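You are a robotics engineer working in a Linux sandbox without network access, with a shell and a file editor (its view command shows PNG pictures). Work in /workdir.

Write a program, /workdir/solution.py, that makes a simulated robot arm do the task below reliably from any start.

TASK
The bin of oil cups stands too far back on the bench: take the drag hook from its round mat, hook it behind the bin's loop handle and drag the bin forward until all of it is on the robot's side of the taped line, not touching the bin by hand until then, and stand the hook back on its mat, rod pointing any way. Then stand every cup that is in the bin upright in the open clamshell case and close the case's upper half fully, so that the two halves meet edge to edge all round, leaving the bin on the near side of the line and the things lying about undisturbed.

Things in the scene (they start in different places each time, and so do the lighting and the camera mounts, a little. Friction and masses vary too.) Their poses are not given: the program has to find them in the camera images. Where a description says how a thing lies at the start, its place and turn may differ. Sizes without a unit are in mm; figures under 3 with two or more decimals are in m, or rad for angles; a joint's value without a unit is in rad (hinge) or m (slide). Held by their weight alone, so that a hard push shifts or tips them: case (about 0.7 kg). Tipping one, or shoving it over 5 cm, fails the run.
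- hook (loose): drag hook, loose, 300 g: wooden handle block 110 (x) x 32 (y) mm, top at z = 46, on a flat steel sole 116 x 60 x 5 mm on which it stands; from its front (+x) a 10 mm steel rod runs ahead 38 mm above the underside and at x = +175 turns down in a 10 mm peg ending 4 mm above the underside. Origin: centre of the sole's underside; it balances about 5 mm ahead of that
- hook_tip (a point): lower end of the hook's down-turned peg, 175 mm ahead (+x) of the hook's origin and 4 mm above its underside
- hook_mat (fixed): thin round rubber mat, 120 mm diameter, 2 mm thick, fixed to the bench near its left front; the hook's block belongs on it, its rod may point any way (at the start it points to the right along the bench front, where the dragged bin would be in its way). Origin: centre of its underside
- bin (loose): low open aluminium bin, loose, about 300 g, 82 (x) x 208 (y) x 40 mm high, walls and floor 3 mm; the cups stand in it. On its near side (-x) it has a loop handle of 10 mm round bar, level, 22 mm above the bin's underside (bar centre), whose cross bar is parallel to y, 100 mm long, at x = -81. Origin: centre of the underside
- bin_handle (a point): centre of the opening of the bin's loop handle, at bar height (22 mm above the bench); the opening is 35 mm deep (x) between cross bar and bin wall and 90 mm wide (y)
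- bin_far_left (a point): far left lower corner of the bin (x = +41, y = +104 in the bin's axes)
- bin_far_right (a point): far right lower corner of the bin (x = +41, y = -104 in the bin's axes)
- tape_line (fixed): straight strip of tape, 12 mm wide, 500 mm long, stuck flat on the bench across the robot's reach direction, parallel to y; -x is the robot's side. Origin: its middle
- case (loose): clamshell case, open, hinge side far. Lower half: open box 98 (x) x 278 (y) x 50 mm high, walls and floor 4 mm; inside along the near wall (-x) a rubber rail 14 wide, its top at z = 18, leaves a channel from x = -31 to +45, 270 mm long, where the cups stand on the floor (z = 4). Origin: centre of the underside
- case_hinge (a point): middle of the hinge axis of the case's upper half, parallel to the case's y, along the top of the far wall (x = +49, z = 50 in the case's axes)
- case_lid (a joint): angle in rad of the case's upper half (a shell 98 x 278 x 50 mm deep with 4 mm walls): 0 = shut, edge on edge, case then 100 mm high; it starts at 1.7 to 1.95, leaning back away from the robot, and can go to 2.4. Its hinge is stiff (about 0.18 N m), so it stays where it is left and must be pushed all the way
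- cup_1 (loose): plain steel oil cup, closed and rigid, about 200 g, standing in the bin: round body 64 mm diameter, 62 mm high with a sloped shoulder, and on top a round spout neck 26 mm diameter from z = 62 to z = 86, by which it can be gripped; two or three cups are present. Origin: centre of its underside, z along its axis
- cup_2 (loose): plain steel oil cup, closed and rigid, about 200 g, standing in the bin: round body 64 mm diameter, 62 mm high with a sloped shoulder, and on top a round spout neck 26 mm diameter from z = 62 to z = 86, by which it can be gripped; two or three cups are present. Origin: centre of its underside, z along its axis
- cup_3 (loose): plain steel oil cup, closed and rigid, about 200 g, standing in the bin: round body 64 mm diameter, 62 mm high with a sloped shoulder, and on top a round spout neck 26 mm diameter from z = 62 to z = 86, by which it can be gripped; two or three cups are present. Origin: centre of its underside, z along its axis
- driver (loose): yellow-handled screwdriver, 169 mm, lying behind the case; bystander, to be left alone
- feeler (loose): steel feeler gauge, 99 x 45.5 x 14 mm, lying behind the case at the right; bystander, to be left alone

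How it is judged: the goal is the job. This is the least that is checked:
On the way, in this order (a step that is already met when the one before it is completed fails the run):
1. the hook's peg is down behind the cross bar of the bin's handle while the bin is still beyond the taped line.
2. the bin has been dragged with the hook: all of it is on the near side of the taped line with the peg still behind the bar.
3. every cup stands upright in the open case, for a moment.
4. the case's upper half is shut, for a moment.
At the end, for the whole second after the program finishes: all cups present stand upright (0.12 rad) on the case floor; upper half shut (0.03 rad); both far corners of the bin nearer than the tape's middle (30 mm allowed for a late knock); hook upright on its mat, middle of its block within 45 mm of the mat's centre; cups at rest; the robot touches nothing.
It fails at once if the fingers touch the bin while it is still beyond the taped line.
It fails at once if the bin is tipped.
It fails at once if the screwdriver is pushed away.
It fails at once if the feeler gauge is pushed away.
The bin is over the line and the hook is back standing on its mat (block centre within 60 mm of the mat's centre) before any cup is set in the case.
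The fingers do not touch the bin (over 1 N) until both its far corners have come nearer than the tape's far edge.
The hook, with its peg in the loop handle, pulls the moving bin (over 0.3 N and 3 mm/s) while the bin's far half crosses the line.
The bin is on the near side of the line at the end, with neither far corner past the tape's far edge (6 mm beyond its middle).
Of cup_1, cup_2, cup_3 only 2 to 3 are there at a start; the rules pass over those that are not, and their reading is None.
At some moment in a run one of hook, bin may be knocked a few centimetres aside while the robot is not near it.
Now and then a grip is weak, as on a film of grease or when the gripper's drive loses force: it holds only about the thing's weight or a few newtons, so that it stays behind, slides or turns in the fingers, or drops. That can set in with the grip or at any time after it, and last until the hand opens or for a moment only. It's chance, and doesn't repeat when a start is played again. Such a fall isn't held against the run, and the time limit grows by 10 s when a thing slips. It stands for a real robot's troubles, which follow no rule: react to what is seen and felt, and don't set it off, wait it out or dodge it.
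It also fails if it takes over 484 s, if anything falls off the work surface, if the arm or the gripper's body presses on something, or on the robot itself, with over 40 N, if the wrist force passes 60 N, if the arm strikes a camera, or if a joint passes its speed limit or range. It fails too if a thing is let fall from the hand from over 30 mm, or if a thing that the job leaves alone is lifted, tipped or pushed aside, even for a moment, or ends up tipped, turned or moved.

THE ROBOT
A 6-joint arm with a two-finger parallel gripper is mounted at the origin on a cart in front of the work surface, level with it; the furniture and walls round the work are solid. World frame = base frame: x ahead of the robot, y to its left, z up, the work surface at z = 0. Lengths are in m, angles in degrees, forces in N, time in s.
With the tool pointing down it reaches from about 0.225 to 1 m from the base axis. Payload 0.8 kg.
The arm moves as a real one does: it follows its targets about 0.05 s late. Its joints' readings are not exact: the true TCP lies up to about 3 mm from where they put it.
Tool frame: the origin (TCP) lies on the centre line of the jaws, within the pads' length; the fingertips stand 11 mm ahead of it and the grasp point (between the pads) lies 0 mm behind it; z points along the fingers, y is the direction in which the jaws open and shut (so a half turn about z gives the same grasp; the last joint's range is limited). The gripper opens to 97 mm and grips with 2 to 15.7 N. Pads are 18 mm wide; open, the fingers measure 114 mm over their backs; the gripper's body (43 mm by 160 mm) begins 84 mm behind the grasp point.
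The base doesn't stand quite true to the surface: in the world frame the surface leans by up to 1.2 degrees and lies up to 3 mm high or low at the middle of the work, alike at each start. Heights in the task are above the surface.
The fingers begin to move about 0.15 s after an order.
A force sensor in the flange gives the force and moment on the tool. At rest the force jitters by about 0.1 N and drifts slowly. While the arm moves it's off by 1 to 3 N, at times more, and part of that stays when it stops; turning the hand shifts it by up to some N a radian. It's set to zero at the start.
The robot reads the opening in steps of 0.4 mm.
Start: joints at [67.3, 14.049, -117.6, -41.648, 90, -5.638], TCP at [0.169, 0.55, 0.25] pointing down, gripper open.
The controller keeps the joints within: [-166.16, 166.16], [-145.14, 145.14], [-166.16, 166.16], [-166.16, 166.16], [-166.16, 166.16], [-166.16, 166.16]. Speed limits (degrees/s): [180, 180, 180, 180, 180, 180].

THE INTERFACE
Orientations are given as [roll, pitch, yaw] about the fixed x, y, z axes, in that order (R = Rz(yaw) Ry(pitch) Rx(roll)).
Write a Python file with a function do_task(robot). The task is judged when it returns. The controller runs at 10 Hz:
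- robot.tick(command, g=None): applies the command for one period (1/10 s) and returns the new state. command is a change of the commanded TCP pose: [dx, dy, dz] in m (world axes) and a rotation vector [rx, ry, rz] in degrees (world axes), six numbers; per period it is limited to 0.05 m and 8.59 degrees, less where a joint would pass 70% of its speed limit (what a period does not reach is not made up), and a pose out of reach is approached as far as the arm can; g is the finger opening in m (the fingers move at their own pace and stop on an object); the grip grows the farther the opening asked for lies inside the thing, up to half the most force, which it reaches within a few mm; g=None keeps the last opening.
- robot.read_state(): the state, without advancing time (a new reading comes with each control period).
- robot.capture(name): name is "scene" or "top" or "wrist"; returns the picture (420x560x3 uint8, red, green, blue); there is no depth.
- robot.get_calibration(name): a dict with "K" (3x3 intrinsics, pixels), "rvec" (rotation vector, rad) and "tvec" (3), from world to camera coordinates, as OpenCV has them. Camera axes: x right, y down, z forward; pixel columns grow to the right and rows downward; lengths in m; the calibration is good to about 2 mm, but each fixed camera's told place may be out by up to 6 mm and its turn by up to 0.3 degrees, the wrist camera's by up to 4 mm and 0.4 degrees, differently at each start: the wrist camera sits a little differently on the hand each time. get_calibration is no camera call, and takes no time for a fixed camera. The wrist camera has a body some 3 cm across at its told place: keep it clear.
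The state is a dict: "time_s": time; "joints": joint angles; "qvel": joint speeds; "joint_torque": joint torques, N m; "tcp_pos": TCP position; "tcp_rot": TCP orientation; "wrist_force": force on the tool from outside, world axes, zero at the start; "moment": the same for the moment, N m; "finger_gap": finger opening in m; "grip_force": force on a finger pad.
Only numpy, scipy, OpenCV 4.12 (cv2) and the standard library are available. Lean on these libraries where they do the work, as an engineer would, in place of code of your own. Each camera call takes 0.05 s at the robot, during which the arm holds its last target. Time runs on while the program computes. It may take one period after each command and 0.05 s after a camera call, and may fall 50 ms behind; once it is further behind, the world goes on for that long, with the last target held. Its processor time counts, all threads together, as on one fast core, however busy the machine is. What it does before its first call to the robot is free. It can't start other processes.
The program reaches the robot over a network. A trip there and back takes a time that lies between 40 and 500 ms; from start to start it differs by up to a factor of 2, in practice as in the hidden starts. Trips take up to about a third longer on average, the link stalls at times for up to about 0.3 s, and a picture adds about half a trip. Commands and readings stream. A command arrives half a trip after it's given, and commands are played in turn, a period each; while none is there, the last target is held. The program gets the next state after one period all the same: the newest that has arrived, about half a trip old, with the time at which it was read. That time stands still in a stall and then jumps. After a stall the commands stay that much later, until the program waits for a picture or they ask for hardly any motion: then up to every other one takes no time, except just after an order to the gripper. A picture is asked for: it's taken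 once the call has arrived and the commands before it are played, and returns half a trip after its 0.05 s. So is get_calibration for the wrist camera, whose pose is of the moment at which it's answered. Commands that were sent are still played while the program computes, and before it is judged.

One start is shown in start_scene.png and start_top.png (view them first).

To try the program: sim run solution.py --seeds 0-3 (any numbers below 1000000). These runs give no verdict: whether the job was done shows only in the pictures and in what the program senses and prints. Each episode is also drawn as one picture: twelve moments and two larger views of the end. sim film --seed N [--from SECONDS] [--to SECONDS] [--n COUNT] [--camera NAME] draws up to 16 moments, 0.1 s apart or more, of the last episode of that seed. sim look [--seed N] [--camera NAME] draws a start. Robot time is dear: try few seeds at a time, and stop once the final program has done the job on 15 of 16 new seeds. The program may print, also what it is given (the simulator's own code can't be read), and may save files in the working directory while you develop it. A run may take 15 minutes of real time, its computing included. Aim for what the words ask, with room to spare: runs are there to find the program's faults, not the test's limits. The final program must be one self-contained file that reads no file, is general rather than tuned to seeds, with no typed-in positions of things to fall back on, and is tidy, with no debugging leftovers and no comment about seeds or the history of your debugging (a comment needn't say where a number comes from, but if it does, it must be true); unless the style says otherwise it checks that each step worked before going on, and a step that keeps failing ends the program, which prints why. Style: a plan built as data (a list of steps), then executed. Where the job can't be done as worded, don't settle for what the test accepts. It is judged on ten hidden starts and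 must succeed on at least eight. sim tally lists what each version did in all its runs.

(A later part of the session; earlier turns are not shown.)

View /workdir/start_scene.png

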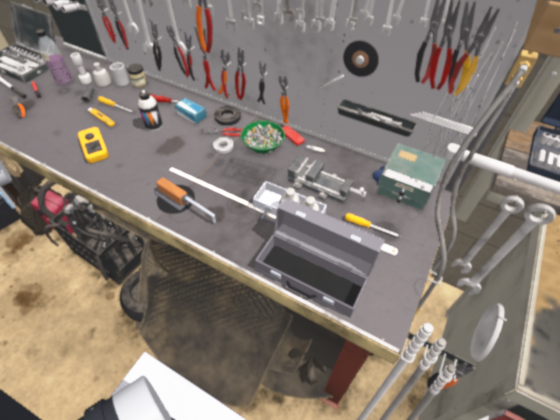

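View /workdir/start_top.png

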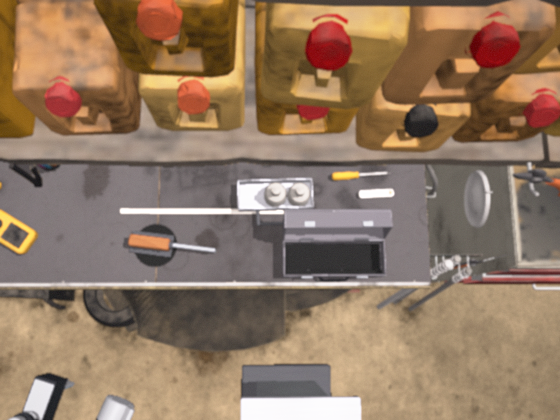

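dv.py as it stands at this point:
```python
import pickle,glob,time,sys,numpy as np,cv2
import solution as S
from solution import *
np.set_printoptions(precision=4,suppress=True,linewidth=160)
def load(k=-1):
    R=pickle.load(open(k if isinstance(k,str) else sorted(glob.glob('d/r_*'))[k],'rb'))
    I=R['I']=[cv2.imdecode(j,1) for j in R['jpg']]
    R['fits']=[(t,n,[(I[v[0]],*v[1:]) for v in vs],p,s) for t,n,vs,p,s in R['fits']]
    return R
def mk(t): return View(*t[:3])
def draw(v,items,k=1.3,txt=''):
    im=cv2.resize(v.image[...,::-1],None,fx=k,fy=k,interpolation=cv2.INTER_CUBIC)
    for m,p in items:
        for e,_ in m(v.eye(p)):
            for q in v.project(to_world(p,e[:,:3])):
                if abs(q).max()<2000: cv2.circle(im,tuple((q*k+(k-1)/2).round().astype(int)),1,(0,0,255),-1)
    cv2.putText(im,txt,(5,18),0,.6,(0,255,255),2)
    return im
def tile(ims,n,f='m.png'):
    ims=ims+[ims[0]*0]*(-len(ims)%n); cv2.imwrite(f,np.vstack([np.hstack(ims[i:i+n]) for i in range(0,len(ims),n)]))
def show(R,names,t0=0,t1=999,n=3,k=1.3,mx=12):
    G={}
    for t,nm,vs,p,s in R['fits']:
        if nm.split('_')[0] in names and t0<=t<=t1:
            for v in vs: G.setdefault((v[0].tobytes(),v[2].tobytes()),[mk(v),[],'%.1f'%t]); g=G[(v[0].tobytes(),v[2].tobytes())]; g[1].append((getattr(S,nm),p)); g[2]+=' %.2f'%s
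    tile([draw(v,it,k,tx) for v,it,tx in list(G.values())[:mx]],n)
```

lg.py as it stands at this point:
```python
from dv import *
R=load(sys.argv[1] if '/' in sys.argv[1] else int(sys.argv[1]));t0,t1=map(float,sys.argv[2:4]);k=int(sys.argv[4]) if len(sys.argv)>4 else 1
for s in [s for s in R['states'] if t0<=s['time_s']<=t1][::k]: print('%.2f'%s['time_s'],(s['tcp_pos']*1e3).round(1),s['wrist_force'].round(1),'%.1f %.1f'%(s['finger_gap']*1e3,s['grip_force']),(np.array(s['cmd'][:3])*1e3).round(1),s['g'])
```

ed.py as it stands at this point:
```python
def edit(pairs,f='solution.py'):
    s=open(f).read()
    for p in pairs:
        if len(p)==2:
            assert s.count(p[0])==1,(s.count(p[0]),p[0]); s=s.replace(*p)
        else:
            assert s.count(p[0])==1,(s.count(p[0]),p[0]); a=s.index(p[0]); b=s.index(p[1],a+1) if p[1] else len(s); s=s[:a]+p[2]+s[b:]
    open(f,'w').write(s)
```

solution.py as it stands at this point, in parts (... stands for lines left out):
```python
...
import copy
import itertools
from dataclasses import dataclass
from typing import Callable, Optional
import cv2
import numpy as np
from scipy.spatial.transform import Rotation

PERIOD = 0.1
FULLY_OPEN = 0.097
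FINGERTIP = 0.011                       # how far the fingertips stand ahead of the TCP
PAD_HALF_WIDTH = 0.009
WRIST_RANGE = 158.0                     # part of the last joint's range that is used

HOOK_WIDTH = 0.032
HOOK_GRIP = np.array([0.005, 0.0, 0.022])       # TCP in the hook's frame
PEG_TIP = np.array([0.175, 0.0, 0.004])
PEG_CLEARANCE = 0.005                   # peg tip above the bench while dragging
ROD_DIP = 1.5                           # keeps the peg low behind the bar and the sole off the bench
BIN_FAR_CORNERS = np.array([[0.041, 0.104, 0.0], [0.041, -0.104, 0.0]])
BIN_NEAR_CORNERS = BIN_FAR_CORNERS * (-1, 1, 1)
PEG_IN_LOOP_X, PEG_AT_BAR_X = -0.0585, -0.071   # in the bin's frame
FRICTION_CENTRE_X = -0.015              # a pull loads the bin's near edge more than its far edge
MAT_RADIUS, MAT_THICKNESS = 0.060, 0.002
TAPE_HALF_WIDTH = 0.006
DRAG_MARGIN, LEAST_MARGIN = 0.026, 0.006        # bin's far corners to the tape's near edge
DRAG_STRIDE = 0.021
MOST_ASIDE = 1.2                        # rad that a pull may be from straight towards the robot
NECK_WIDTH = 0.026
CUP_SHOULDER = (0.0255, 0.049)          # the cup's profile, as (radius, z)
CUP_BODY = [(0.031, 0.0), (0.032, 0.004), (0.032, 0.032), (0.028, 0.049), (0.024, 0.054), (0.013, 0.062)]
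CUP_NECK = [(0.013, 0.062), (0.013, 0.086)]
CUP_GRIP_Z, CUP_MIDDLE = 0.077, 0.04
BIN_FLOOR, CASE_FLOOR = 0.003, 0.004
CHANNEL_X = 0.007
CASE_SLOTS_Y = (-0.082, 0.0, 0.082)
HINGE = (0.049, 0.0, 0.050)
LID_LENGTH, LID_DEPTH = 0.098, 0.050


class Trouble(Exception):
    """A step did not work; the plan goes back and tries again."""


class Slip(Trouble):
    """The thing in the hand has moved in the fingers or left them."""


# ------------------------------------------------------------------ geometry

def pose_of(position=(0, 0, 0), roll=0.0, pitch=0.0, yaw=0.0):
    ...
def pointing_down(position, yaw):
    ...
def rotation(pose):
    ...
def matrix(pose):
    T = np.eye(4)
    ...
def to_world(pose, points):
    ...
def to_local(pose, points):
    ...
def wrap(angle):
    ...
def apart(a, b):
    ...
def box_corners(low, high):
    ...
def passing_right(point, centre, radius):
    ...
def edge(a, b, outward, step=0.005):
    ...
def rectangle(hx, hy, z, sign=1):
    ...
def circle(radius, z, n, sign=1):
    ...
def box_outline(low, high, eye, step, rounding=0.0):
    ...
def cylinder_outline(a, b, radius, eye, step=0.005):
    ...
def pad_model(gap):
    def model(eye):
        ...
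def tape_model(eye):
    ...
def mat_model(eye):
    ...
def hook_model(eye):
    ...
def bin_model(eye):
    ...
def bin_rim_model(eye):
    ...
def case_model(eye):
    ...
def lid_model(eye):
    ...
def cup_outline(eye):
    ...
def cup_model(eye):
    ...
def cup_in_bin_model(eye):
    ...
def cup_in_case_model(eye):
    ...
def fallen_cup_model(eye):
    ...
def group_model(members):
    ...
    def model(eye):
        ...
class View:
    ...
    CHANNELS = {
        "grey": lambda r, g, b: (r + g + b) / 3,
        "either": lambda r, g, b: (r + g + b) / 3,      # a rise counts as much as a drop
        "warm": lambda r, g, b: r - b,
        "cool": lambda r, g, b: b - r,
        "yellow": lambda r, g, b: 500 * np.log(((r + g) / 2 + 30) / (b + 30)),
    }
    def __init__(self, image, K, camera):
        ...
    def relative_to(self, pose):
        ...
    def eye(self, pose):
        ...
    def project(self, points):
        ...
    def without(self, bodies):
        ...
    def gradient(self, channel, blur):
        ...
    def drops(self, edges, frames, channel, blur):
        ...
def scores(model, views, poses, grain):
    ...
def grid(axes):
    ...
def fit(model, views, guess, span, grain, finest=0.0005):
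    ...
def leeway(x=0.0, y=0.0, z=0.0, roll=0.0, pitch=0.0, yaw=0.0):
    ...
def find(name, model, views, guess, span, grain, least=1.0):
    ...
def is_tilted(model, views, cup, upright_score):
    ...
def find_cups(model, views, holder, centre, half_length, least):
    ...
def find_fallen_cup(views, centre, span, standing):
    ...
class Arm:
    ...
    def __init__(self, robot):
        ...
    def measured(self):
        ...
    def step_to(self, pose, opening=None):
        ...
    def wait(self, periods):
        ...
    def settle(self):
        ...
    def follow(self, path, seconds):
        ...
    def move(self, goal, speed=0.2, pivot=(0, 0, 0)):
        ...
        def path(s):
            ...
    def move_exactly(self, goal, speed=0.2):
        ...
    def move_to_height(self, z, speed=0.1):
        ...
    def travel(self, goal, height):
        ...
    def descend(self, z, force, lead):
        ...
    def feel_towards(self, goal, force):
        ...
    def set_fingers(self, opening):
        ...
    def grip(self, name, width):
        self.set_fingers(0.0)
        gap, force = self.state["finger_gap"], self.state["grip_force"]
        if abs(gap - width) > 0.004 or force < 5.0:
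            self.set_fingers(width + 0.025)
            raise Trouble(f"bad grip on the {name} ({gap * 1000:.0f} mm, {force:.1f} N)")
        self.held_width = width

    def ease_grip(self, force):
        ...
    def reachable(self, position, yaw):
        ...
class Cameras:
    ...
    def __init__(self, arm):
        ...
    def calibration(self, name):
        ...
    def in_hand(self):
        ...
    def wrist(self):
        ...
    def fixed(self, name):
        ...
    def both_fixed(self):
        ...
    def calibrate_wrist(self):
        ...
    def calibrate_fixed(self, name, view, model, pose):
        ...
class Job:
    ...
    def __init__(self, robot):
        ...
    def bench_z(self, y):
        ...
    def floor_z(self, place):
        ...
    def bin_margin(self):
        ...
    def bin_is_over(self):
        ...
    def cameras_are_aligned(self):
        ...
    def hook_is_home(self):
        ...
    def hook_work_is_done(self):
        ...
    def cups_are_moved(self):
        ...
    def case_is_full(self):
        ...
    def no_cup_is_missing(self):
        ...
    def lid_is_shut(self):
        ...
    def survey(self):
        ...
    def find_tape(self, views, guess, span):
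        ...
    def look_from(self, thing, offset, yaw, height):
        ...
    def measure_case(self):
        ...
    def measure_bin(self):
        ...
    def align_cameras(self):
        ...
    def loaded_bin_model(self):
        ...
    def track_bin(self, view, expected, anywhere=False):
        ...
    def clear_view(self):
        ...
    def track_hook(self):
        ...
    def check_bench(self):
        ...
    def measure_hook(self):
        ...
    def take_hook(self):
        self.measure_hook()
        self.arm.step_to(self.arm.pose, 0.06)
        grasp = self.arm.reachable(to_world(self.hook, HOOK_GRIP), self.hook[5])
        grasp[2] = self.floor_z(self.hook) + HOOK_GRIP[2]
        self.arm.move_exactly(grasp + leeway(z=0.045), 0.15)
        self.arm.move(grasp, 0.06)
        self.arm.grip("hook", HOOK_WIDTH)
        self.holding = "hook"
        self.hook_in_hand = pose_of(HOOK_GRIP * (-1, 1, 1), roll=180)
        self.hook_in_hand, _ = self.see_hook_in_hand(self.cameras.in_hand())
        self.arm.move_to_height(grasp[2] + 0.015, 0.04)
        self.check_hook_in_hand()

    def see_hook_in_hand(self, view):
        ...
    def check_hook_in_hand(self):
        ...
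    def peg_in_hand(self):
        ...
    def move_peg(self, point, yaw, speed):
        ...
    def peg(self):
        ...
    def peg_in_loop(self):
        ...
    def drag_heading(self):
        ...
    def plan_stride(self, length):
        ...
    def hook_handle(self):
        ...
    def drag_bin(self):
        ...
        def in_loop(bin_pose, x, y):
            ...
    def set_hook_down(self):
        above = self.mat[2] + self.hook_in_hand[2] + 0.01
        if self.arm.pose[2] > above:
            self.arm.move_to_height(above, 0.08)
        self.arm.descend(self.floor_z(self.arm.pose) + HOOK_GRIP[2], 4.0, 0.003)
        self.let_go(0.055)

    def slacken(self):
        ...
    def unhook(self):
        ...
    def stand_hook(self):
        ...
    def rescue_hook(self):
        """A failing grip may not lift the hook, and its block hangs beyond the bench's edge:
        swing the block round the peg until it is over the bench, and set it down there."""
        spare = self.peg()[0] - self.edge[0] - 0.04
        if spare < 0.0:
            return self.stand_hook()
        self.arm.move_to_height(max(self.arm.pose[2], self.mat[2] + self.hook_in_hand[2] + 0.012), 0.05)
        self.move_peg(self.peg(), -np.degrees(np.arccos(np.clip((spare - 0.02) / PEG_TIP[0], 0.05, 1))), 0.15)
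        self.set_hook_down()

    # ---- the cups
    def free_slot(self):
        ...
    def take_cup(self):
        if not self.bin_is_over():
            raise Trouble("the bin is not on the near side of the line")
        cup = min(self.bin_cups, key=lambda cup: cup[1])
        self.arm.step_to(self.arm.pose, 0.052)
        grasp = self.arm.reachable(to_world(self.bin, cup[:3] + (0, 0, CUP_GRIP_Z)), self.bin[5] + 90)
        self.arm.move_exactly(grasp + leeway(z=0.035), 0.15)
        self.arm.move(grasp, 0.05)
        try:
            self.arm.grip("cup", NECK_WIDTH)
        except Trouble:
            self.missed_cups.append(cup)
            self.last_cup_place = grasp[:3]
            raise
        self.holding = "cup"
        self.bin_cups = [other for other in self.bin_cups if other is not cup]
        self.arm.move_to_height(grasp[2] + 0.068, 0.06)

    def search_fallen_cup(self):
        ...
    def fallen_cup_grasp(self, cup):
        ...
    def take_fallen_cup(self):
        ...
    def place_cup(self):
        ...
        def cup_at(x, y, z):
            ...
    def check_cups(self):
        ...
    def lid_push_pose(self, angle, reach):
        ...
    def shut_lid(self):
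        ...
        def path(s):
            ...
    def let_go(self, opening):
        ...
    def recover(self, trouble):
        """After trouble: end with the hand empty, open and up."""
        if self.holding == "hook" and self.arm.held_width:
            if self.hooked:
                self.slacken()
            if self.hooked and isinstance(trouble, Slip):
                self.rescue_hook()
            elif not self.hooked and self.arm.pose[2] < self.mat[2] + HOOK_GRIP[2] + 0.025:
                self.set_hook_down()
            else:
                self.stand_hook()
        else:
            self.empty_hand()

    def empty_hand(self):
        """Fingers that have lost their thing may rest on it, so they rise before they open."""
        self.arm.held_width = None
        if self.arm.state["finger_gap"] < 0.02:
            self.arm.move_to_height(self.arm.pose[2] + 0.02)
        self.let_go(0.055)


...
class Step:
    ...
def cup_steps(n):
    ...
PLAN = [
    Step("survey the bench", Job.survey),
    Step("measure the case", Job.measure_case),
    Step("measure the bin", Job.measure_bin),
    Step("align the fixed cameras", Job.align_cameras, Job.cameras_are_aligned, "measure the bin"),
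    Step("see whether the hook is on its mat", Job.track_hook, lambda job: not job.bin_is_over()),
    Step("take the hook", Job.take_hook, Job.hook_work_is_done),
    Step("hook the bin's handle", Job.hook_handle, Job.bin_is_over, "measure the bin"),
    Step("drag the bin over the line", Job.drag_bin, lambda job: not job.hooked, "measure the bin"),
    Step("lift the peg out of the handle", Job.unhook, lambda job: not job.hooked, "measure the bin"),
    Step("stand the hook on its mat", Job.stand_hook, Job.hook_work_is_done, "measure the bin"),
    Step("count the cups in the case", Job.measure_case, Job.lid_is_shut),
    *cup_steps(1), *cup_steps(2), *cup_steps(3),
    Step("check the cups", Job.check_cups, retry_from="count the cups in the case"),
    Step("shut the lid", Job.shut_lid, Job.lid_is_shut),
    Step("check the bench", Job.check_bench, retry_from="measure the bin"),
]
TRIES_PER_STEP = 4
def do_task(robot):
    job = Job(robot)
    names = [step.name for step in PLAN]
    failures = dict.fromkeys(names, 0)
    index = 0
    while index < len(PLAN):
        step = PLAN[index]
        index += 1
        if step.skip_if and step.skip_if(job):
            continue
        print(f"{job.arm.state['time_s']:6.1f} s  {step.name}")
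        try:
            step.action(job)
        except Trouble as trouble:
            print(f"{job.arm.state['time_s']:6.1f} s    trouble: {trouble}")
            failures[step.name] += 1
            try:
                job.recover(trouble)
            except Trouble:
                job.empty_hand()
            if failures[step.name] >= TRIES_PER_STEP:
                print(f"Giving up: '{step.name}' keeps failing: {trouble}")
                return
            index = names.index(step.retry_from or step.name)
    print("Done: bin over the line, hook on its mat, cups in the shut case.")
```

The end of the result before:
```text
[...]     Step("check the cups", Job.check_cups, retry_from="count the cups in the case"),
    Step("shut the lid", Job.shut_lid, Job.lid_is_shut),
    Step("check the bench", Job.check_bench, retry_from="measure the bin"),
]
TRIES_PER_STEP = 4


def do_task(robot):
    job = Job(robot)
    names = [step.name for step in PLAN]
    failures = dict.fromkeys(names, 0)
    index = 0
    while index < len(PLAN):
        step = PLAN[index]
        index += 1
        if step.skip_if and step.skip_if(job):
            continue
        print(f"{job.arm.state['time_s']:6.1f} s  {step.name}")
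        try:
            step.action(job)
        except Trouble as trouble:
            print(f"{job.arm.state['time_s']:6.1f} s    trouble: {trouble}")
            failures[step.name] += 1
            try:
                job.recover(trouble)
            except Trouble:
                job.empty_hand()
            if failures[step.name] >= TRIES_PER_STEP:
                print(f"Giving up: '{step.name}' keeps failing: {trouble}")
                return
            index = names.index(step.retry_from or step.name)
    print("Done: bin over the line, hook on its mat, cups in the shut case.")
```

```bash
cd /workdir && md5sum solution.py && sim run solution.py --seeds 100-115 > val.txt 2>&1; grep -hE "^seed.*ran|peaks|trouble|Giv|Done|Trace|Error|fallen cup" val.txt | cut -c1-130; sim tally | tail -2
```

```text
70eae9f2f812bea1751e3406a9371310  solution.py
seed 100: ran (169.55 s, 4.12 s of it while the program computed)
  peaks (forces smoothed over 0.04 s; joint_speed as a share of its limit): {'wrist_N': 17.17, 'joint_speed': 0.52}
    Done: bin over the line, hook on its mat, cups in the shut case.
seed 101: ran (260.82 s, 7.77 s of it while the program computed)
  peaks (forces smoothed over 0.04 s; joint_speed as a share of its limit): {'wrist_N': 19.01, 'joint_speed': 0.53}
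      76.5 s    trouble: the hook is off its mat
    Done: bin over the line, hook on its mat, cups in the shut case.
seed 102: ran (192.47 s, 4.93 s of it while the program computed)
  peaks (forces smoothed over 0.04 s; joint_speed as a share of its limit): {'wrist_N': 13.86, 'joint_speed': 0.51}
    Done: bin over the line, hook on its mat, cups in the shut case.
seed 103: ran (255.17 s, 5.88 s of it while the program computed)
  peaks (forces smoothed over 0.04 s; joint_speed as a share of its limit): {'wrist_N': 15.74, 'joint_speed': 0.52}
      32.6 s    trouble: the hook slipped 15 mm in the fingers
     157.3 s    trouble: the thing slipped out of the fingers
    Done: bin over the line, hook on its mat, cups in the shut case.
seed 104: ran (239.67 s, 5.74 s of it while the program computed)
  peaks (forces smoothed over 0.04 s; joint_speed as a share of its limit): {'wrist_N': 15.87, 'joint_speed': 0.51}
      85.0 s    trouble: the hook is off its mat
    Done: bin over the line, hook on its mat, cups in the shut case.
seed 105: ran (270.27 s, 7.4 s of it while the program computed)
  peaks (forces smoothed over 0.04 s; joint_speed as a share of its limit): {'wrist_N': 15.48, 'joint_speed': 0.54}
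      80.0 s    trouble: the hook is off its mat
    Done: bin over the line, hook on its mat, cups in the shut case.
seed 106: ran (240.26 s, 6.79 s of it while the program computed)
  peaks (forces smoothed over 0.04 s; joint_speed as a share of its limit): {'wrist_N': 15.25, 'joint_speed': 0.52}
      84.5 s    trouble: the hook is off its mat
    Done: bin over the line, hook on its mat, cups in the shut case.
seed 107: ran (226.41 s, 5.59 s of it while the program computed)
  peaks (forces smoothed over 0.04 s; joint_speed as a share of its limit): {'wrist_N': 20.23, 'joint_speed': 0.53}
      74.6 s    trouble: the hook is off its mat
    Done: bin over the line, hook on its mat, cups in the shut case.
seed 108: ran (238.01 s, 5.54 s of it while the program computed)
  peaks (forces smoothed over 0.04 s; joint_speed as a share of its limit): {'wrist_N': 15.43, 'joint_speed': 0.53}
      77.1 s    trouble: the hook is off its mat
    Done: bin over the line, hook on its mat, cups in the shut case.
seed 109: ran (232.72 s, 6.67 s of it while the program computed)
  peaks (forces smoothed over 0.04 s; joint_speed as a share of its limit): {'wrist_N': 16.48, 'joint_speed': 0.56}
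     163.4 s    trouble: the thing slipped out of the fingers
    Done: bin over the line, hook on its mat, cups in the shut case.
seed 110: ran (228.1 s, 5.92 s of it while the program computed)
  peaks (forces smoothed over 0.04 s; joint_speed as a share of its limit): {'wrist_N': 16.65, 'joint_speed': 0.51}
    Done: bin over the line, hook on its mat, cups in the shut case.
seed 111: ran (187.85 s, 4.37 s of it while the program computed)
  peaks (forces smoothed over 0.04 s; joint_speed as a share of its limit): {'wrist_N': 15.09, 'joint_speed': 0.55}
    Done: bin over the line, hook on its mat, cups in the shut case.
seed 112: ran (227.78 s, 5.3 s of it while the program computed)
  peaks (forces smoothed over 0.04 s; joint_speed as a share of its limit): {'wrist_N': 51.19, 'joint_speed': 0.55}
      78.1 s    trouble: the hook is off its mat
    Done: bin over the line, hook on its mat, cups in the shut case.
seed 113: ran (236.84 s, 5.94 s of it while the program computed)
  peaks (forces smoothed over 0.04 s; joint_speed as a share of its limit): {'wrist_N': 19.12, 'joint_speed': 0.5}
      30.7 s    trouble: the hook slipped 15 mm in the fingers
    Done: bin over the line, hook on its mat, cups in the shut case.
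seed 114: ran (236.07 s, 8.22 s of it while the program computed)
  peaks (forces smoothed over 0.04 s; joint_speed as a share of its limit): {'wrist_N': 15.91, 'joint_speed': 0.52}
      93.1 s    trouble: bad grip on the cup (25 mm, 4.3 N)
     111.2 s  pick up fallen cup 1
    Done: bin over the line, hook on its mat, cups in the shut case.
seed 115: ran (248.47 s, 6.91 s of it while the program computed)
  peaks (forces smoothed over 0.04 s; joint_speed as a share of its limit): {'wrist_N': 14.23, 'joint_speed': 0.54}
      79.9 s    trouble: the hook is off its mat
    Done: bin over the line, hook on its mat, cups in the shut case.
version 23, dbg2.py: 2 runs, on seeds 5,14; peak wrist force 19 N, highest fall 45 mm, largest shift of a thing to be left alone 10 mm
version 24, solution.py as it stands: 16 runs, on seeds 100-115; peak wrist force 51 N, highest fall 1 mm, largest shift of a thing to be left alone 10 mm
```

```bash
cd /workdir && awk '/^seed 112: ran/,/Done/' val.txt; cat solution.py harness.txt > dbg.py; sim film --seed 104 --from 70 --to 85 --n 16 --camera top; ls pics | grep _112; sim run dbg.py --seeds 112 > a.txt 2>&1; grep -E "peaks|pkl|descend|trouble" a.txt; python3 - <<'E'
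from dv import *
R=load(-1); print([(round(s['time_s'],1),s['wrist_force'].round(0),(s['tcp_pos']*1e3).round()) for s in R['states'] if np.linalg.norm(s['wrist_force'])>20][::2])
E
```

```text
seed 112: ran (227.78 s, 5.3 s of it while the program computed)
  peaks (forces smoothed over 0.04 s; joint_speed as a share of its limit): {'wrist_N': 51.19, 'joint_speed': 0.55}
  printed:
       0.0 s  survey the bench
       0.0 s  measure the case
      11.5 s  measure the bin
      18.3 s  align the fixed cameras
      18.3 s  take the hook
      29.9 s  hook the bin's handle
      37.6 s  drag the bin over the line
      55.2 s  lift the peg out of the handle
      57.0 s  stand the hook on its mat
      69.2 s  count the cups in the case
      77.3 s  check the bench before cup 1
      78.1 s    trouble: the hook is off its mat
      82.6 s  measure the bin
      89.5 s  see whether the hook is on its mat
      89.5 s  take the hook
     101.1 s  stand the hook on its mat
     111.5 s  count the cups in the case
     119.6 s  check the bench before cup 1
     120.4 s  look in the bin for cup 1
     129.7 s  take cup 1
     137.5 s  stand cup 1 in the case
     157.2 s  check the bench before cup 2
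     158.0 s  look in the bin for cup 2
     167.1 s  take cup 2
     174.6 s  stand cup 2 in the case
     194.5 s  check the bench before cup 3
     195.6 s  look in the bin for cup 3
     204.4 s  check the cups
     204.4 s  shut the lid
     223.2 s  check the bench
    Done: bin over the line, hook on its mat, cups in the shut case.
picture: /workdir/pics/part_7_104.png
film_220_112.png
  peaks (forces smoothed over 0.04 s; joint_speed as a share of its limit): {'wrist_N': 28.34, 'joint_speed': 0.55}
            descend goal 0.0256 at 0.0268 contact False F [ 0.7 -1.2 -0.6]
      77.7 s    trouble: the hook is off its mat
            descend goal 0.0268 at 0.0272 contact False F [ 0.1 -0.9 -2.4]
            descend goal 0.0750 at 0.0766 contact True F [-6.3  1.4 10.6]
            descend goal 0.0750 at 0.0756 contact True F [-2.6  1.7  6.5]
            descend goal 0.0985 at 0.1078 contact True F [-6.8  0.3 15.8]
    d/r_1799225108746.pkl
[(98.8, array([-5., -2., 24.]), array([615., 323.,  51.]))]
```

```bash
cd /workdir && awk '/77.7/,/count the cups/' a.txt | cut -c1-120 | grep -v "cup_in\|group"; python3 lg.py -1 96 102 2; sim film --seed 112 --from 95 --to 103 --n 8 --camera wrist
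```

View /workdir/pics/part_7_104.png

```text
      77.7 s    trouble: the hook is off its mat
      82.6 s  measure the bin
            bin_model [ 0.5745  0.1827 -0.001   0.      0.     -0.516 ] 3.11 (0.1s)
            bin_rim_model [ 0.5745  0.1827 -0.001   0.      0.     -0.516 ] 2.75 (0.2s)
            bin_rim_model [ 0.5745  0.1827 -0.0005  0.      0.     -0.516 ] 2.98 (0.0s)
      89.6 s  see whether the hook is on its mat
            hook_model [ 0.6075  0.3235  0.0014  0.      0.     -5.3489] 2.95 (0.1s)
            hook_model [ 0.6075  0.32    0.0014  0.      0.     -4.0551] 1.55 (0.1s)
      89.6 s  take the hook
            hook_model [ 0.6075  0.3235  0.0014  0.      0.     -5.3489] 2.95 (0.1s)
            hook_model [ 0.6075  0.32    0.0014  0.      0.     -4.0551] 1.55 (0.1s)
            hook_model [ 0.6065  0.3225  0.0014  0.      0.     -5.1867] 2.81 (0.2s)
            mat_model [0.605  0.3655 0.0014 0.     0.     0.    ] 1.29 (0.0s)
            hook_model [ -0.005    0.       0.0245 180.       0.      -0.4865] 1.99 (0.0s)
            hook_model [ -0.005    0.       0.0245 180.       0.      -0.4865] 1.99 (0.0s)
     101.6 s  stand the hook on its mat
            descend goal 0.0268 at 0.0272 contact False F [ 0.1 -0.9 -2.4]
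     111.4 s  count the cups in the case
96.17 [618.  322.8 152.7] [-0.1 -1.6  0. ] 96.4 0.0 [-0.2 -0.  -3.1] None
96.36 [618.  322.8 153. ] [-0.6 -1.3 -0.3] 96.4 0.0 [ -1.   -0.1 -13. ] None
96.54 [618.  322.8 153. ] [-0.4 -1.2  0. ] 96.4 0.0 [ -1.1  -0.1 -15.4] None
96.77 [619.2 323.3 153. ] [-0.2 -1.3  1.3] 82.7 0.0 [-0.6 -0.1 -8.7] None
96.99 [615.7 322.7 121.6] [ 0.2 -1.3  0.7] 60.8 0.0 [0. 0. 0.] None
97.61 [611.5 322.   71.7] [-0.1 -1.4  0.4] 60.0 0.0 [0. 0. 0.] None
97.84 [611.5 322.   71.7] [ 0.1 -1.4  0.5] 60.0 0.0 [ 0.   0.  -1.1] None
98.01 [611.5 322.   71.7] [-0.2 -1.3  0.4] 60.0 0.0 [ 0.  0. -5.] None
98.20 [611.6 322.1  71.9] [-0.1 -1.4  0.4] 60.0 0.0 [ 0.  0. -7.] None
98.34 [611.9 322.2  72.1] [ 0.  -1.3  0.4] 60.0 0.0 [ 0.   0.  -6.3] None
98.62 [612.4 322.5  61. ] [-0.1 -0.7 -0.2] 60.0 0.0 [ 0.   0.  -3.2] None
98.83 [614.7 322.9  50.6] [-5.1 -2.2 24.3] 60.0 14.1 [0. 0. 0.] 0.0
98.98 [612.1 323.8  37.4] [0.6 3.6 4.3] 60.0 2.6 [0. 0. 0.] None
99.74 [611.1 323.   25.8] [ 0.4 -0.5  0.7] 32.1 7.8 [0. 0. 0.] None
99.92 [611.1 323.   25.8] [ 1.1 -0.3  0.7] 32.1 7.8 [0. 0. 0.] None
100.14 [611.  323.   25.8] [ 1.7 -0.2  1.6] 32.1 7.8 [0. 0. 0.] None
101.07 [611.1 322.7  25.8] [-1.9  3.1  5.2] 32.1 7.8 [0.  0.  2.7] None
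101.32 [611.1 322.7  25.7] [-1.7  2.7  5.2] 32.1 7.8 [0.  0.  3.7] None
101.47 [611.1 322.6  25.8] [0.7 2.7 4.7] 32.1 7.8 [0. 0. 1.] None
picture: /workdir/pics/part_8_112.png
```

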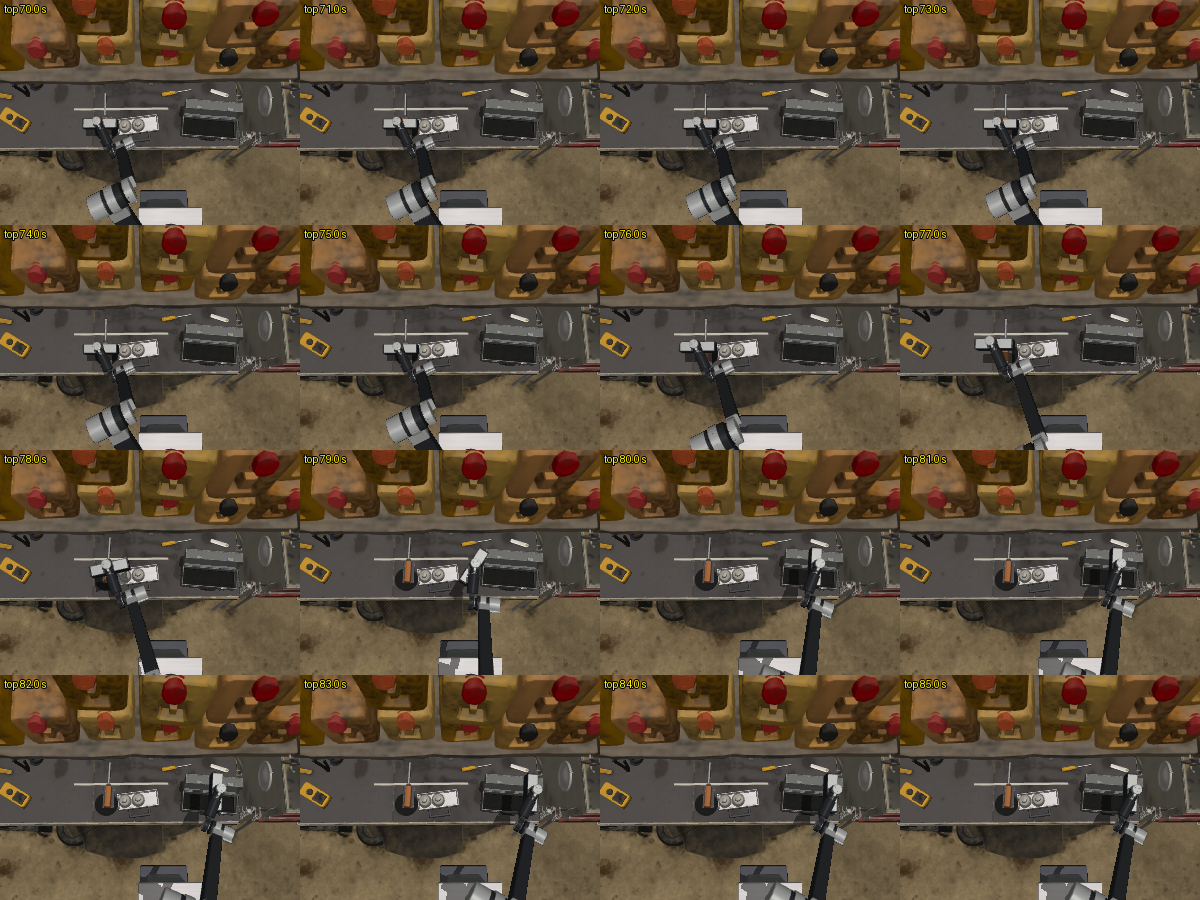

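```bash
cd /workdir && python3 - <<'E'
from ed import edit
edit([
('''        self.arm.step_to(self.arm.pose, 0.06)
        grasp = self.arm.reachable(to_world(self.hook, HOOK_GRIP), self.hook[5])
        grasp[2] = self.floor_z(self.hook) + HOOK_GRIP[2]
        self.arm.move_exactly(grasp + leeway(z=0.045), 0.15)
        self.arm.move(grasp, 0.06)
''','''        grasp = self.arm.reachable(to_world(self.hook, HOOK_GRIP), self.hook[5])
        grasp[2] = self.floor_z(self.hook) + HOOK_GRIP[2]
        to_bin = np.linalg.norm(np.maximum(np.abs(to_local(self.bin, grasp[:3])) - BIN_FAR_CORNERS[0], 0)[:2])
        opening = np.clip(2 * (to_bin - FINGER_THICKNESS - 0.007), HOOK_WIDTH + 0.009, 0.06)
        self.arm.step_to(self.arm.pose, opening)
        self.arm.move_exactly(grasp + leeway(z=0.045), 0.15)
        if opening < 0.06:      # the hook has been knocked up to the bin
            self.arm.feel_towards(grasp, 6.0)
        else:
            self.arm.move(grasp, 0.06)
'''),
('PAD_HALF_WIDTH = 0.009\n','PAD_HALF_WIDTH, FINGER_THICKNESS = 0.009, 0.0085\n'),
('''class Slip(Trouble):''','''class Miss(Trouble):
    """The fingers did not find the thing where it was seen."""


class Slip(Trouble):'''),
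('''        if abs(gap - width) > 0.004 or force < 5.0:
            self.set_fingers(width + 0.025)
            raise Trouble(f"bad grip on the {name} ({gap * 1000:.0f} mm, {force:.1f} N)")
''','''        if abs(gap - width) > 0.004:
            raise Miss(f"the fingers missed the {name} (opening {gap * 1000:.0f} mm)")
        if force < 5.0:
            raise Trouble(f"the grip on the {name} is weak ({force:.1f} N)")
'''),
('''        except Trouble:
            self.missed_cups''','''        except Miss:
            self.missed_cups'''),
('''        self.arm.held_width = None
        if self.arm.state["finger_gap"] < 0.02:
            self.arm.move_to_height(self.arm.pose[2] + 0.02)
        self.let_go(0.055)
''','''        self.arm.held_width = None
        if self.arm.state["finger_gap"] < 0.02:
            self.arm.move_to_height(self.arm.pose[2] + 0.02)
        self.let_go(np.clip(self.arm.state["finger_gap"] + 0.012, 0.044, FULLY_OPEN))
'''),
('''        self.arm.descend(self.floor_z(self.arm.pose) + HOOK_GRIP[2], 4.0, 0.003)
        self.let_go(0.055)''','''        self.arm.descend(self.floor_z(self.arm.pose) + HOOK_GRIP[2], 4.0, 0.003)
        self.let_go(0.044)'''),
])
E
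awk 'length>120{print FILENAME": "FNR}' solution.py; python3 - <<'E'
from dv import *
for fn in sorted(glob.glob('d/r_*'))[6:]:
    F=pickle.load(open(fn,'rb'))['fits']
    B=[(f[0],f[3]) for i,f in enumerate(F[:-1]) if f[1]=='bin_rim_model' and F[i+1][1]!=f[1]]
    s0=[f[3] for f in F[:8] if f[1]=='bin_model']
    if not B or not s0: continue
    j=[(round(b[0]),((b[1]-a[1])[:2]*1e3).round()) for a,b in zip(B[1:],B[2:]) if apart(a[1],b[1])>.008]
    d=(B[0][1]-s0[-1])[:2]*1e3
    if j or np.hypot(*d)>20: print(fn,d.round(),j)
E
```

```text
d/r_1799217689674.pkl [ 2. -4.] [(137, array([-34.,  -0.]))]
d/r_1799221251451.pkl [-5. -4.] [(113, array([-77., -10.]))]
d/r_1799221364273.pkl [12.  3.] [(148, array([-76.,  -3.]))]
d/r_1799222680354.pkl [27.  5.] []
d/r_1799222914290.pkl [31. 10.] []
d/r_1799223327566.pkl [21. 11.] []
d/r_1799223602600.pkl [11. -0.] [(208, array([-29.,   2.]))]
```

```bash
cd /workdir && python3 - <<'E'
from ed import edit
edit([
('''                self.stand_hook()
        else:
            self.empty_hand()
''','''                self.stand_hook()
            return
        if self.arm.held_width:
            self.arm.descend(self.floor_z(self.arm.pose) + CUP_GRIP_Z, 3.0, 0.004)
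        self.empty_hand()
'''),
])
E
sim run solution.py --seeds 104,112 > a.txt 2>&1; grep -hE "^seed.*ran|peaks|trouble|Giv|Done|Trace|Error|fallen cup" a.txt | cut -c1-130
```

```text
seed 104: ran (282.67 s, 6.52 s of it while the program computed)
  peaks (forces smoothed over 0.04 s; joint_speed as a share of its limit): {'wrist_N': 17.1, 'joint_speed': 0.51}
      84.6 s    trouble: the hook is off its mat
     184.3 s    trouble: the thing slipped out of the fingers
    Done: bin over the line, hook on its mat, cups in the shut case.
seed 112: ran (236.03 s, 4.92 s of it while the program computed)
  peaks (forces smoothed over 0.04 s; joint_speed as a share of its limit): {'wrist_N': 12.73, 'joint_speed': 0.55}
      77.2 s    trouble: the hook is off its mat
    Done: bin over the line, hook on its mat, cups in the shut case.
```

```bash
cd /workdir && md5sum solution.py && sim run solution.py --seeds 200-215 > val.txt 2>&1; grep -hE "^seed.*ran|peaks|trouble|Giv|Done|Trace|Error|fallen cup" val.txt | sed 's/(forces.*limit)//' | cut -c1-130; sim tally | tail -2; python3 - <<'E'
import re,cv2,numpy as np
fs=re.findall(r'seed (\d+) drawn, picture: (\S+)',open('/workdir/val.txt').read())
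T=[];W=[]
for s,f in fs:
    im=cv2.imread(f); t=im[820:1010,700:1130].copy(); w=cv2.resize(im[675:,:600],(400,300)); 
    for x in(t,w): cv2.putText(x,s,(5,40),0,.7,(0,255,255),2)
    T.append(t);W.append(w)
for n,X in(('m.png',T),('m2.png',W)): cv2.imwrite('/workdir/'+n,np.vstack([np.hstack(X[i:i+4]) for i in range(0,16,4)]))
E
```

View /workdir/m.png

View /workdir/m2.png

```text
1c41b54d1fbe7c43c2fc40944a3f15c5  solution.py
seed 200: ran (221.45 s, 6.43 s of it while the program computed)
  peaks : {'wrist_N': 16.26, 'joint_speed': 0.51}
    Done: bin over the line, hook on its mat, cups in the shut case.
seed 201: ran (211.92 s, 5.96 s of it while the program computed)
  peaks : {'wrist_N': 16.74, 'joint_speed': 0.53}
    Done: bin over the line, hook on its mat, cups in the shut case.
seed 202: ran (242.59 s, 5.43 s of it while the program computed)
  peaks : {'wrist_N': 15.32, 'joint_speed': 0.55}
      28.8 s    trouble: the hook slipped 15 mm in the fingers
      92.4 s    trouble: the hook is off its mat
    Done: bin over the line, hook on its mat, cups in the shut case.
seed 203: ran (187.84 s, 5.73 s of it while the program computed)
  peaks : {'wrist_N': 18.81, 'joint_speed': 0.51}
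    Done: bin over the line, hook on its mat, cups in the shut case.
seed 204: ran (191.82 s, 5.3 s of it while the program computed)
  peaks : {'wrist_N': 14.55, 'joint_speed': 0.52}
    Done: bin over the line, hook on its mat, cups in the shut case.
seed 205: ran (177.11 s, 4.82 s of it while the program computed)
  peaks : {'wrist_N': 17.89, 'joint_speed': 0.55}
    Done: bin over the line, hook on its mat, cups in the shut case.
seed 206: ran (172.2 s, 5.28 s of it while the program computed)
  peaks : {'wrist_N': 11.95, 'joint_speed': 0.53}
    Done: bin over the line, hook on its mat, cups in the shut case.
seed 207: ran (212.62 s, 5.54 s of it while the program computed)
  peaks : {'wrist_N': 14.74, 'joint_speed': 0.5}
    Done: bin over the line, hook on its mat, cups in the shut case.
seed 208: ran (246.06 s, 5.87 s of it while the program computed)
  peaks : {'wrist_N': 16.11, 'joint_speed': 0.51}
      84.0 s    trouble: the hook is off its mat
    Done: bin over the line, hook on its mat, cups in the shut case.
seed 209: ran (202.99 s, 6.31 s of it while the program computed)
  peaks : {'wrist_N': 12.64, 'joint_speed': 0.52}
    Done: bin over the line, hook on its mat, cups in the shut case.
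seed 210: ran (234.63 s, 5.33 s of it while the program computed)
  peaks : {'wrist_N': 32.41, 'joint_speed': 0.52}
      59.2 s    trouble: the bin did not follow the hook
     111.1 s    trouble: the hook slipped 8 mm in the fingers
     168.3 s    trouble: the bin did not follow the hook
     222.1 s    trouble: the bin did not follow the hook
    Giving up: 'drag the bin over the line' keeps failing: the bin did not follow the hook
seed 211: ran (171.5 s, 4.88 s of it while the program computed)
  peaks : {'wrist_N': 18.23, 'joint_speed': 0.53}
    Done: bin over the line, hook on its mat, cups in the shut case.
seed 212: ran (240.27 s, 6.52 s of it while the program computed)
  peaks : {'wrist_N': 15.55, 'joint_speed': 0.52}
     142.2 s    trouble: the thing slipped out of the fingers
    Done: bin over the line, hook on its mat, cups in the shut case.
seed 213: ran (216.41 s, 6.89 s of it while the program computed)
  peaks : {'wrist_N': 16.87, 'joint_speed': 0.5}
    Done: bin over the line, hook on its mat, cups in the shut case.
seed 214: ran (198.74 s, 5.23 s of it while the program computed)
  peaks : {'wrist_N': 18.11, 'joint_speed': 0.51}
    Done: bin over the line, hook on its mat, cups in the shut case.
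seed 215: ran (228.83 s, 5.55 s of it while the program computed)
  peaks : {'wrist_N': 14.48, 'joint_speed': 0.52}
      28.5 s    trouble: the hook slipped 15 mm in the fingers
      85.1 s    trouble: the hook is off its mat
    Done: bin over the line, hook on its mat, cups in the shut case.
version 25, dbg.py: 1 runs, on seeds 112; peak wrist force 28 N, highest fall 0 mm, largest shift of a thing to be left alone 10 mm
version 26, solution.py as it stands: 18 runs, on seeds 104,112,200-215; peak wrist force 32 N, highest fall 7 mm, largest shift of a thing to be left alone 10 mm
```

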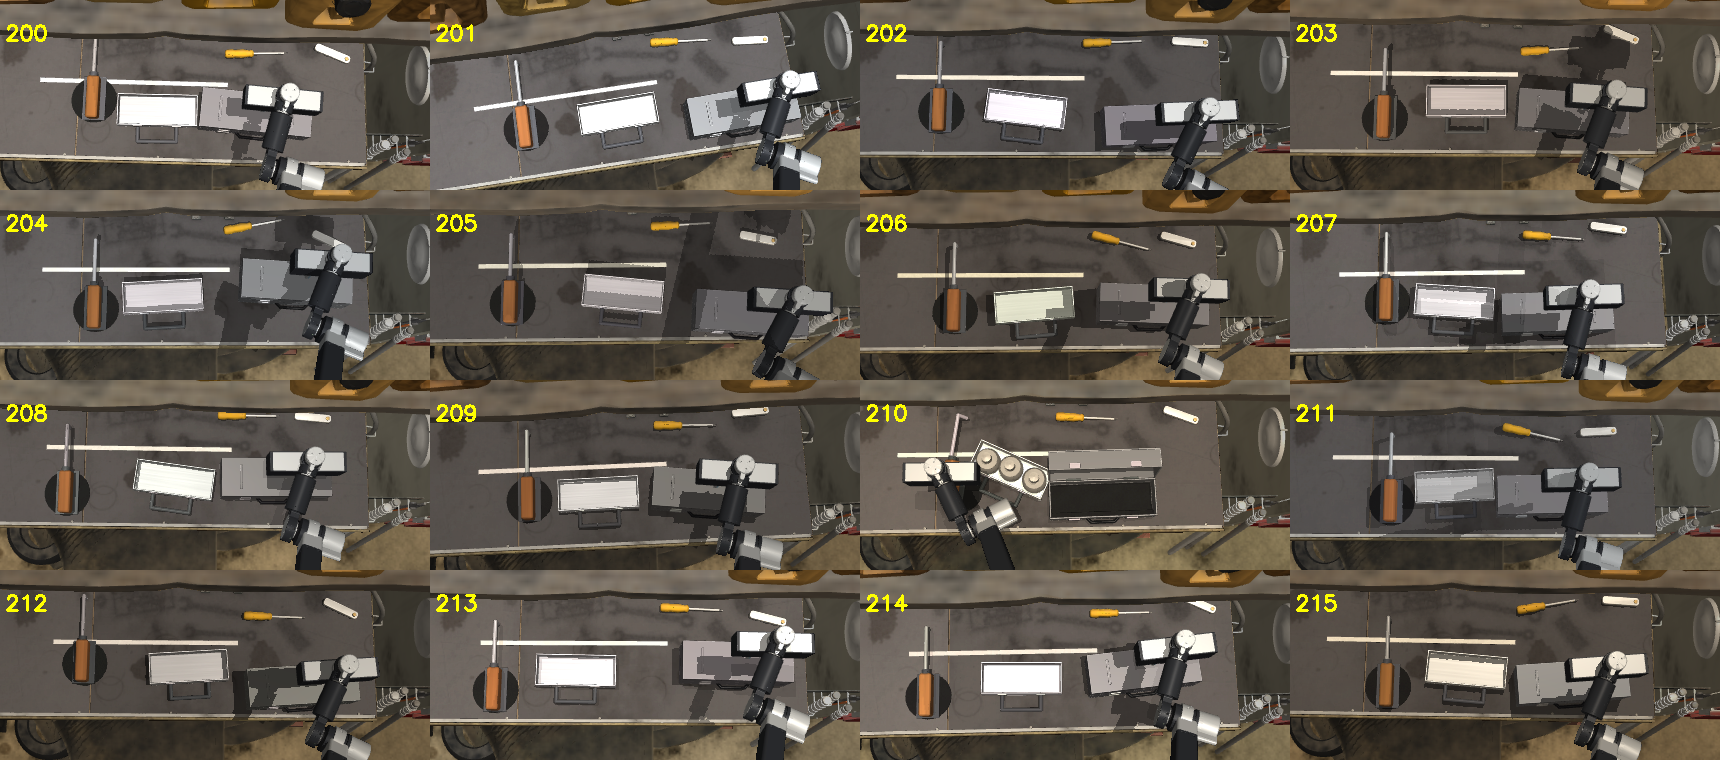

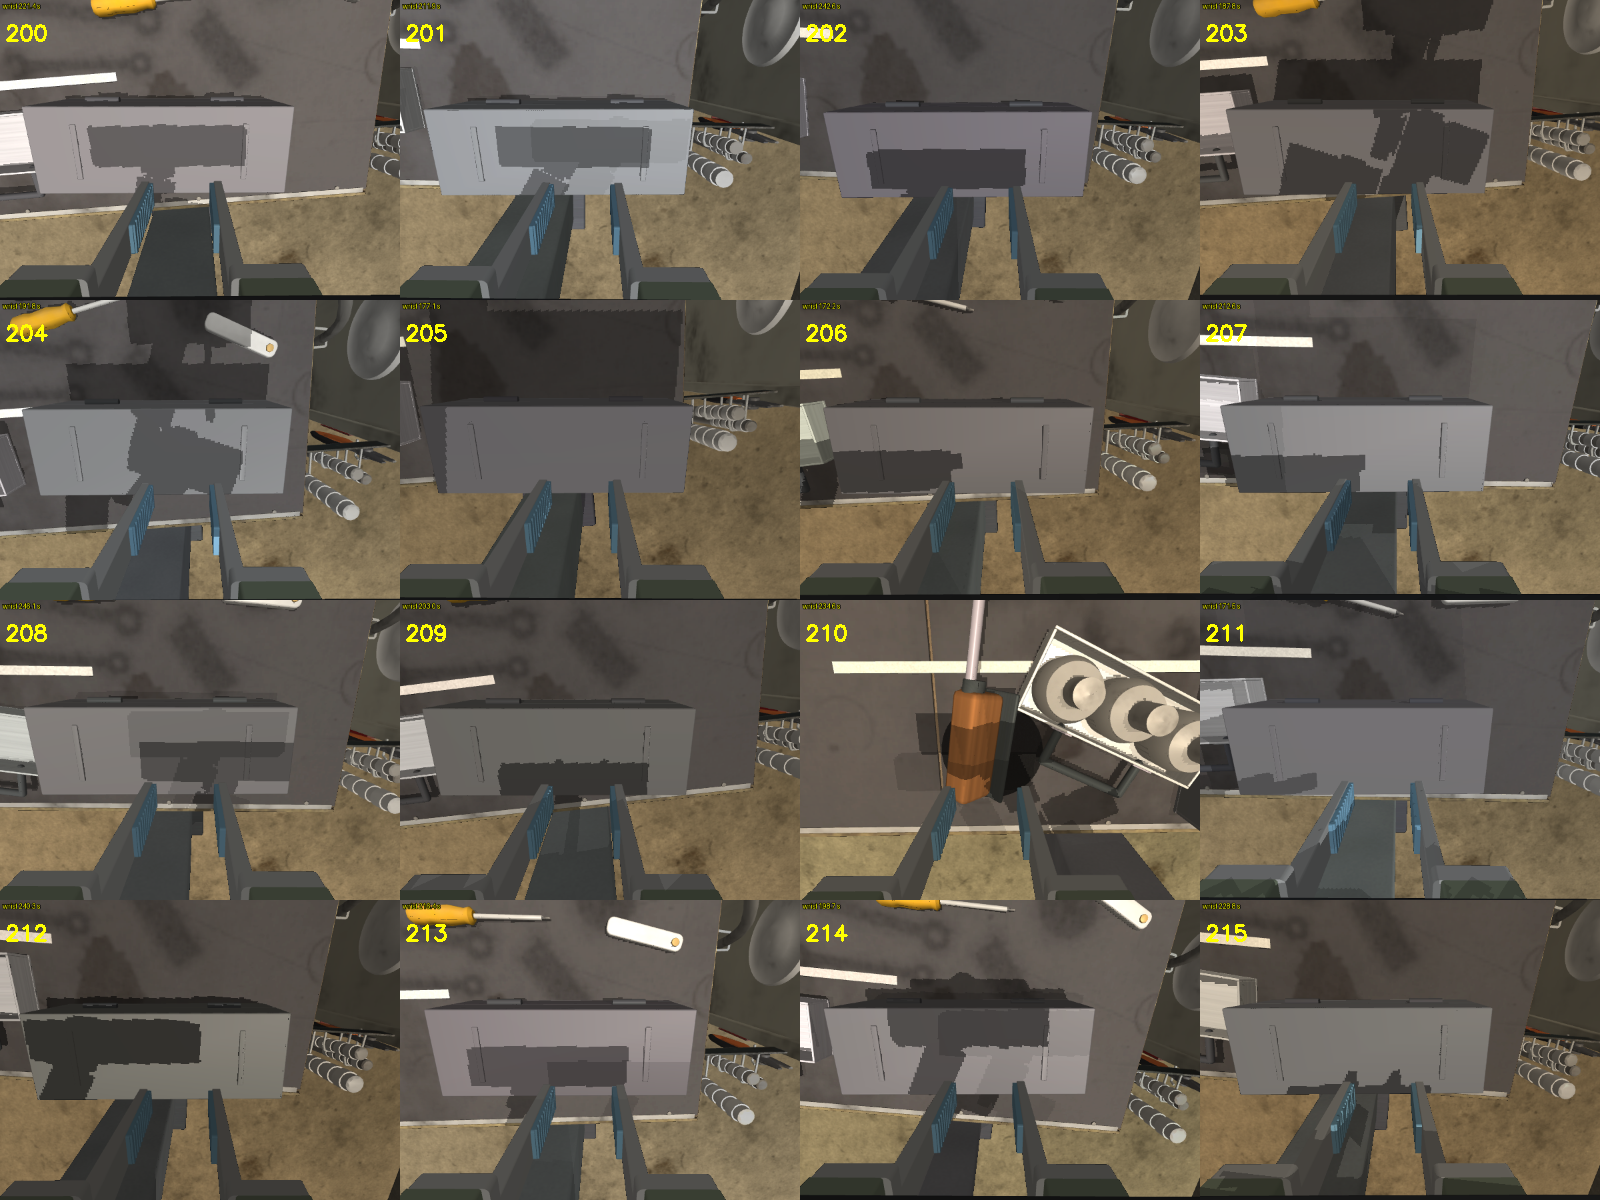

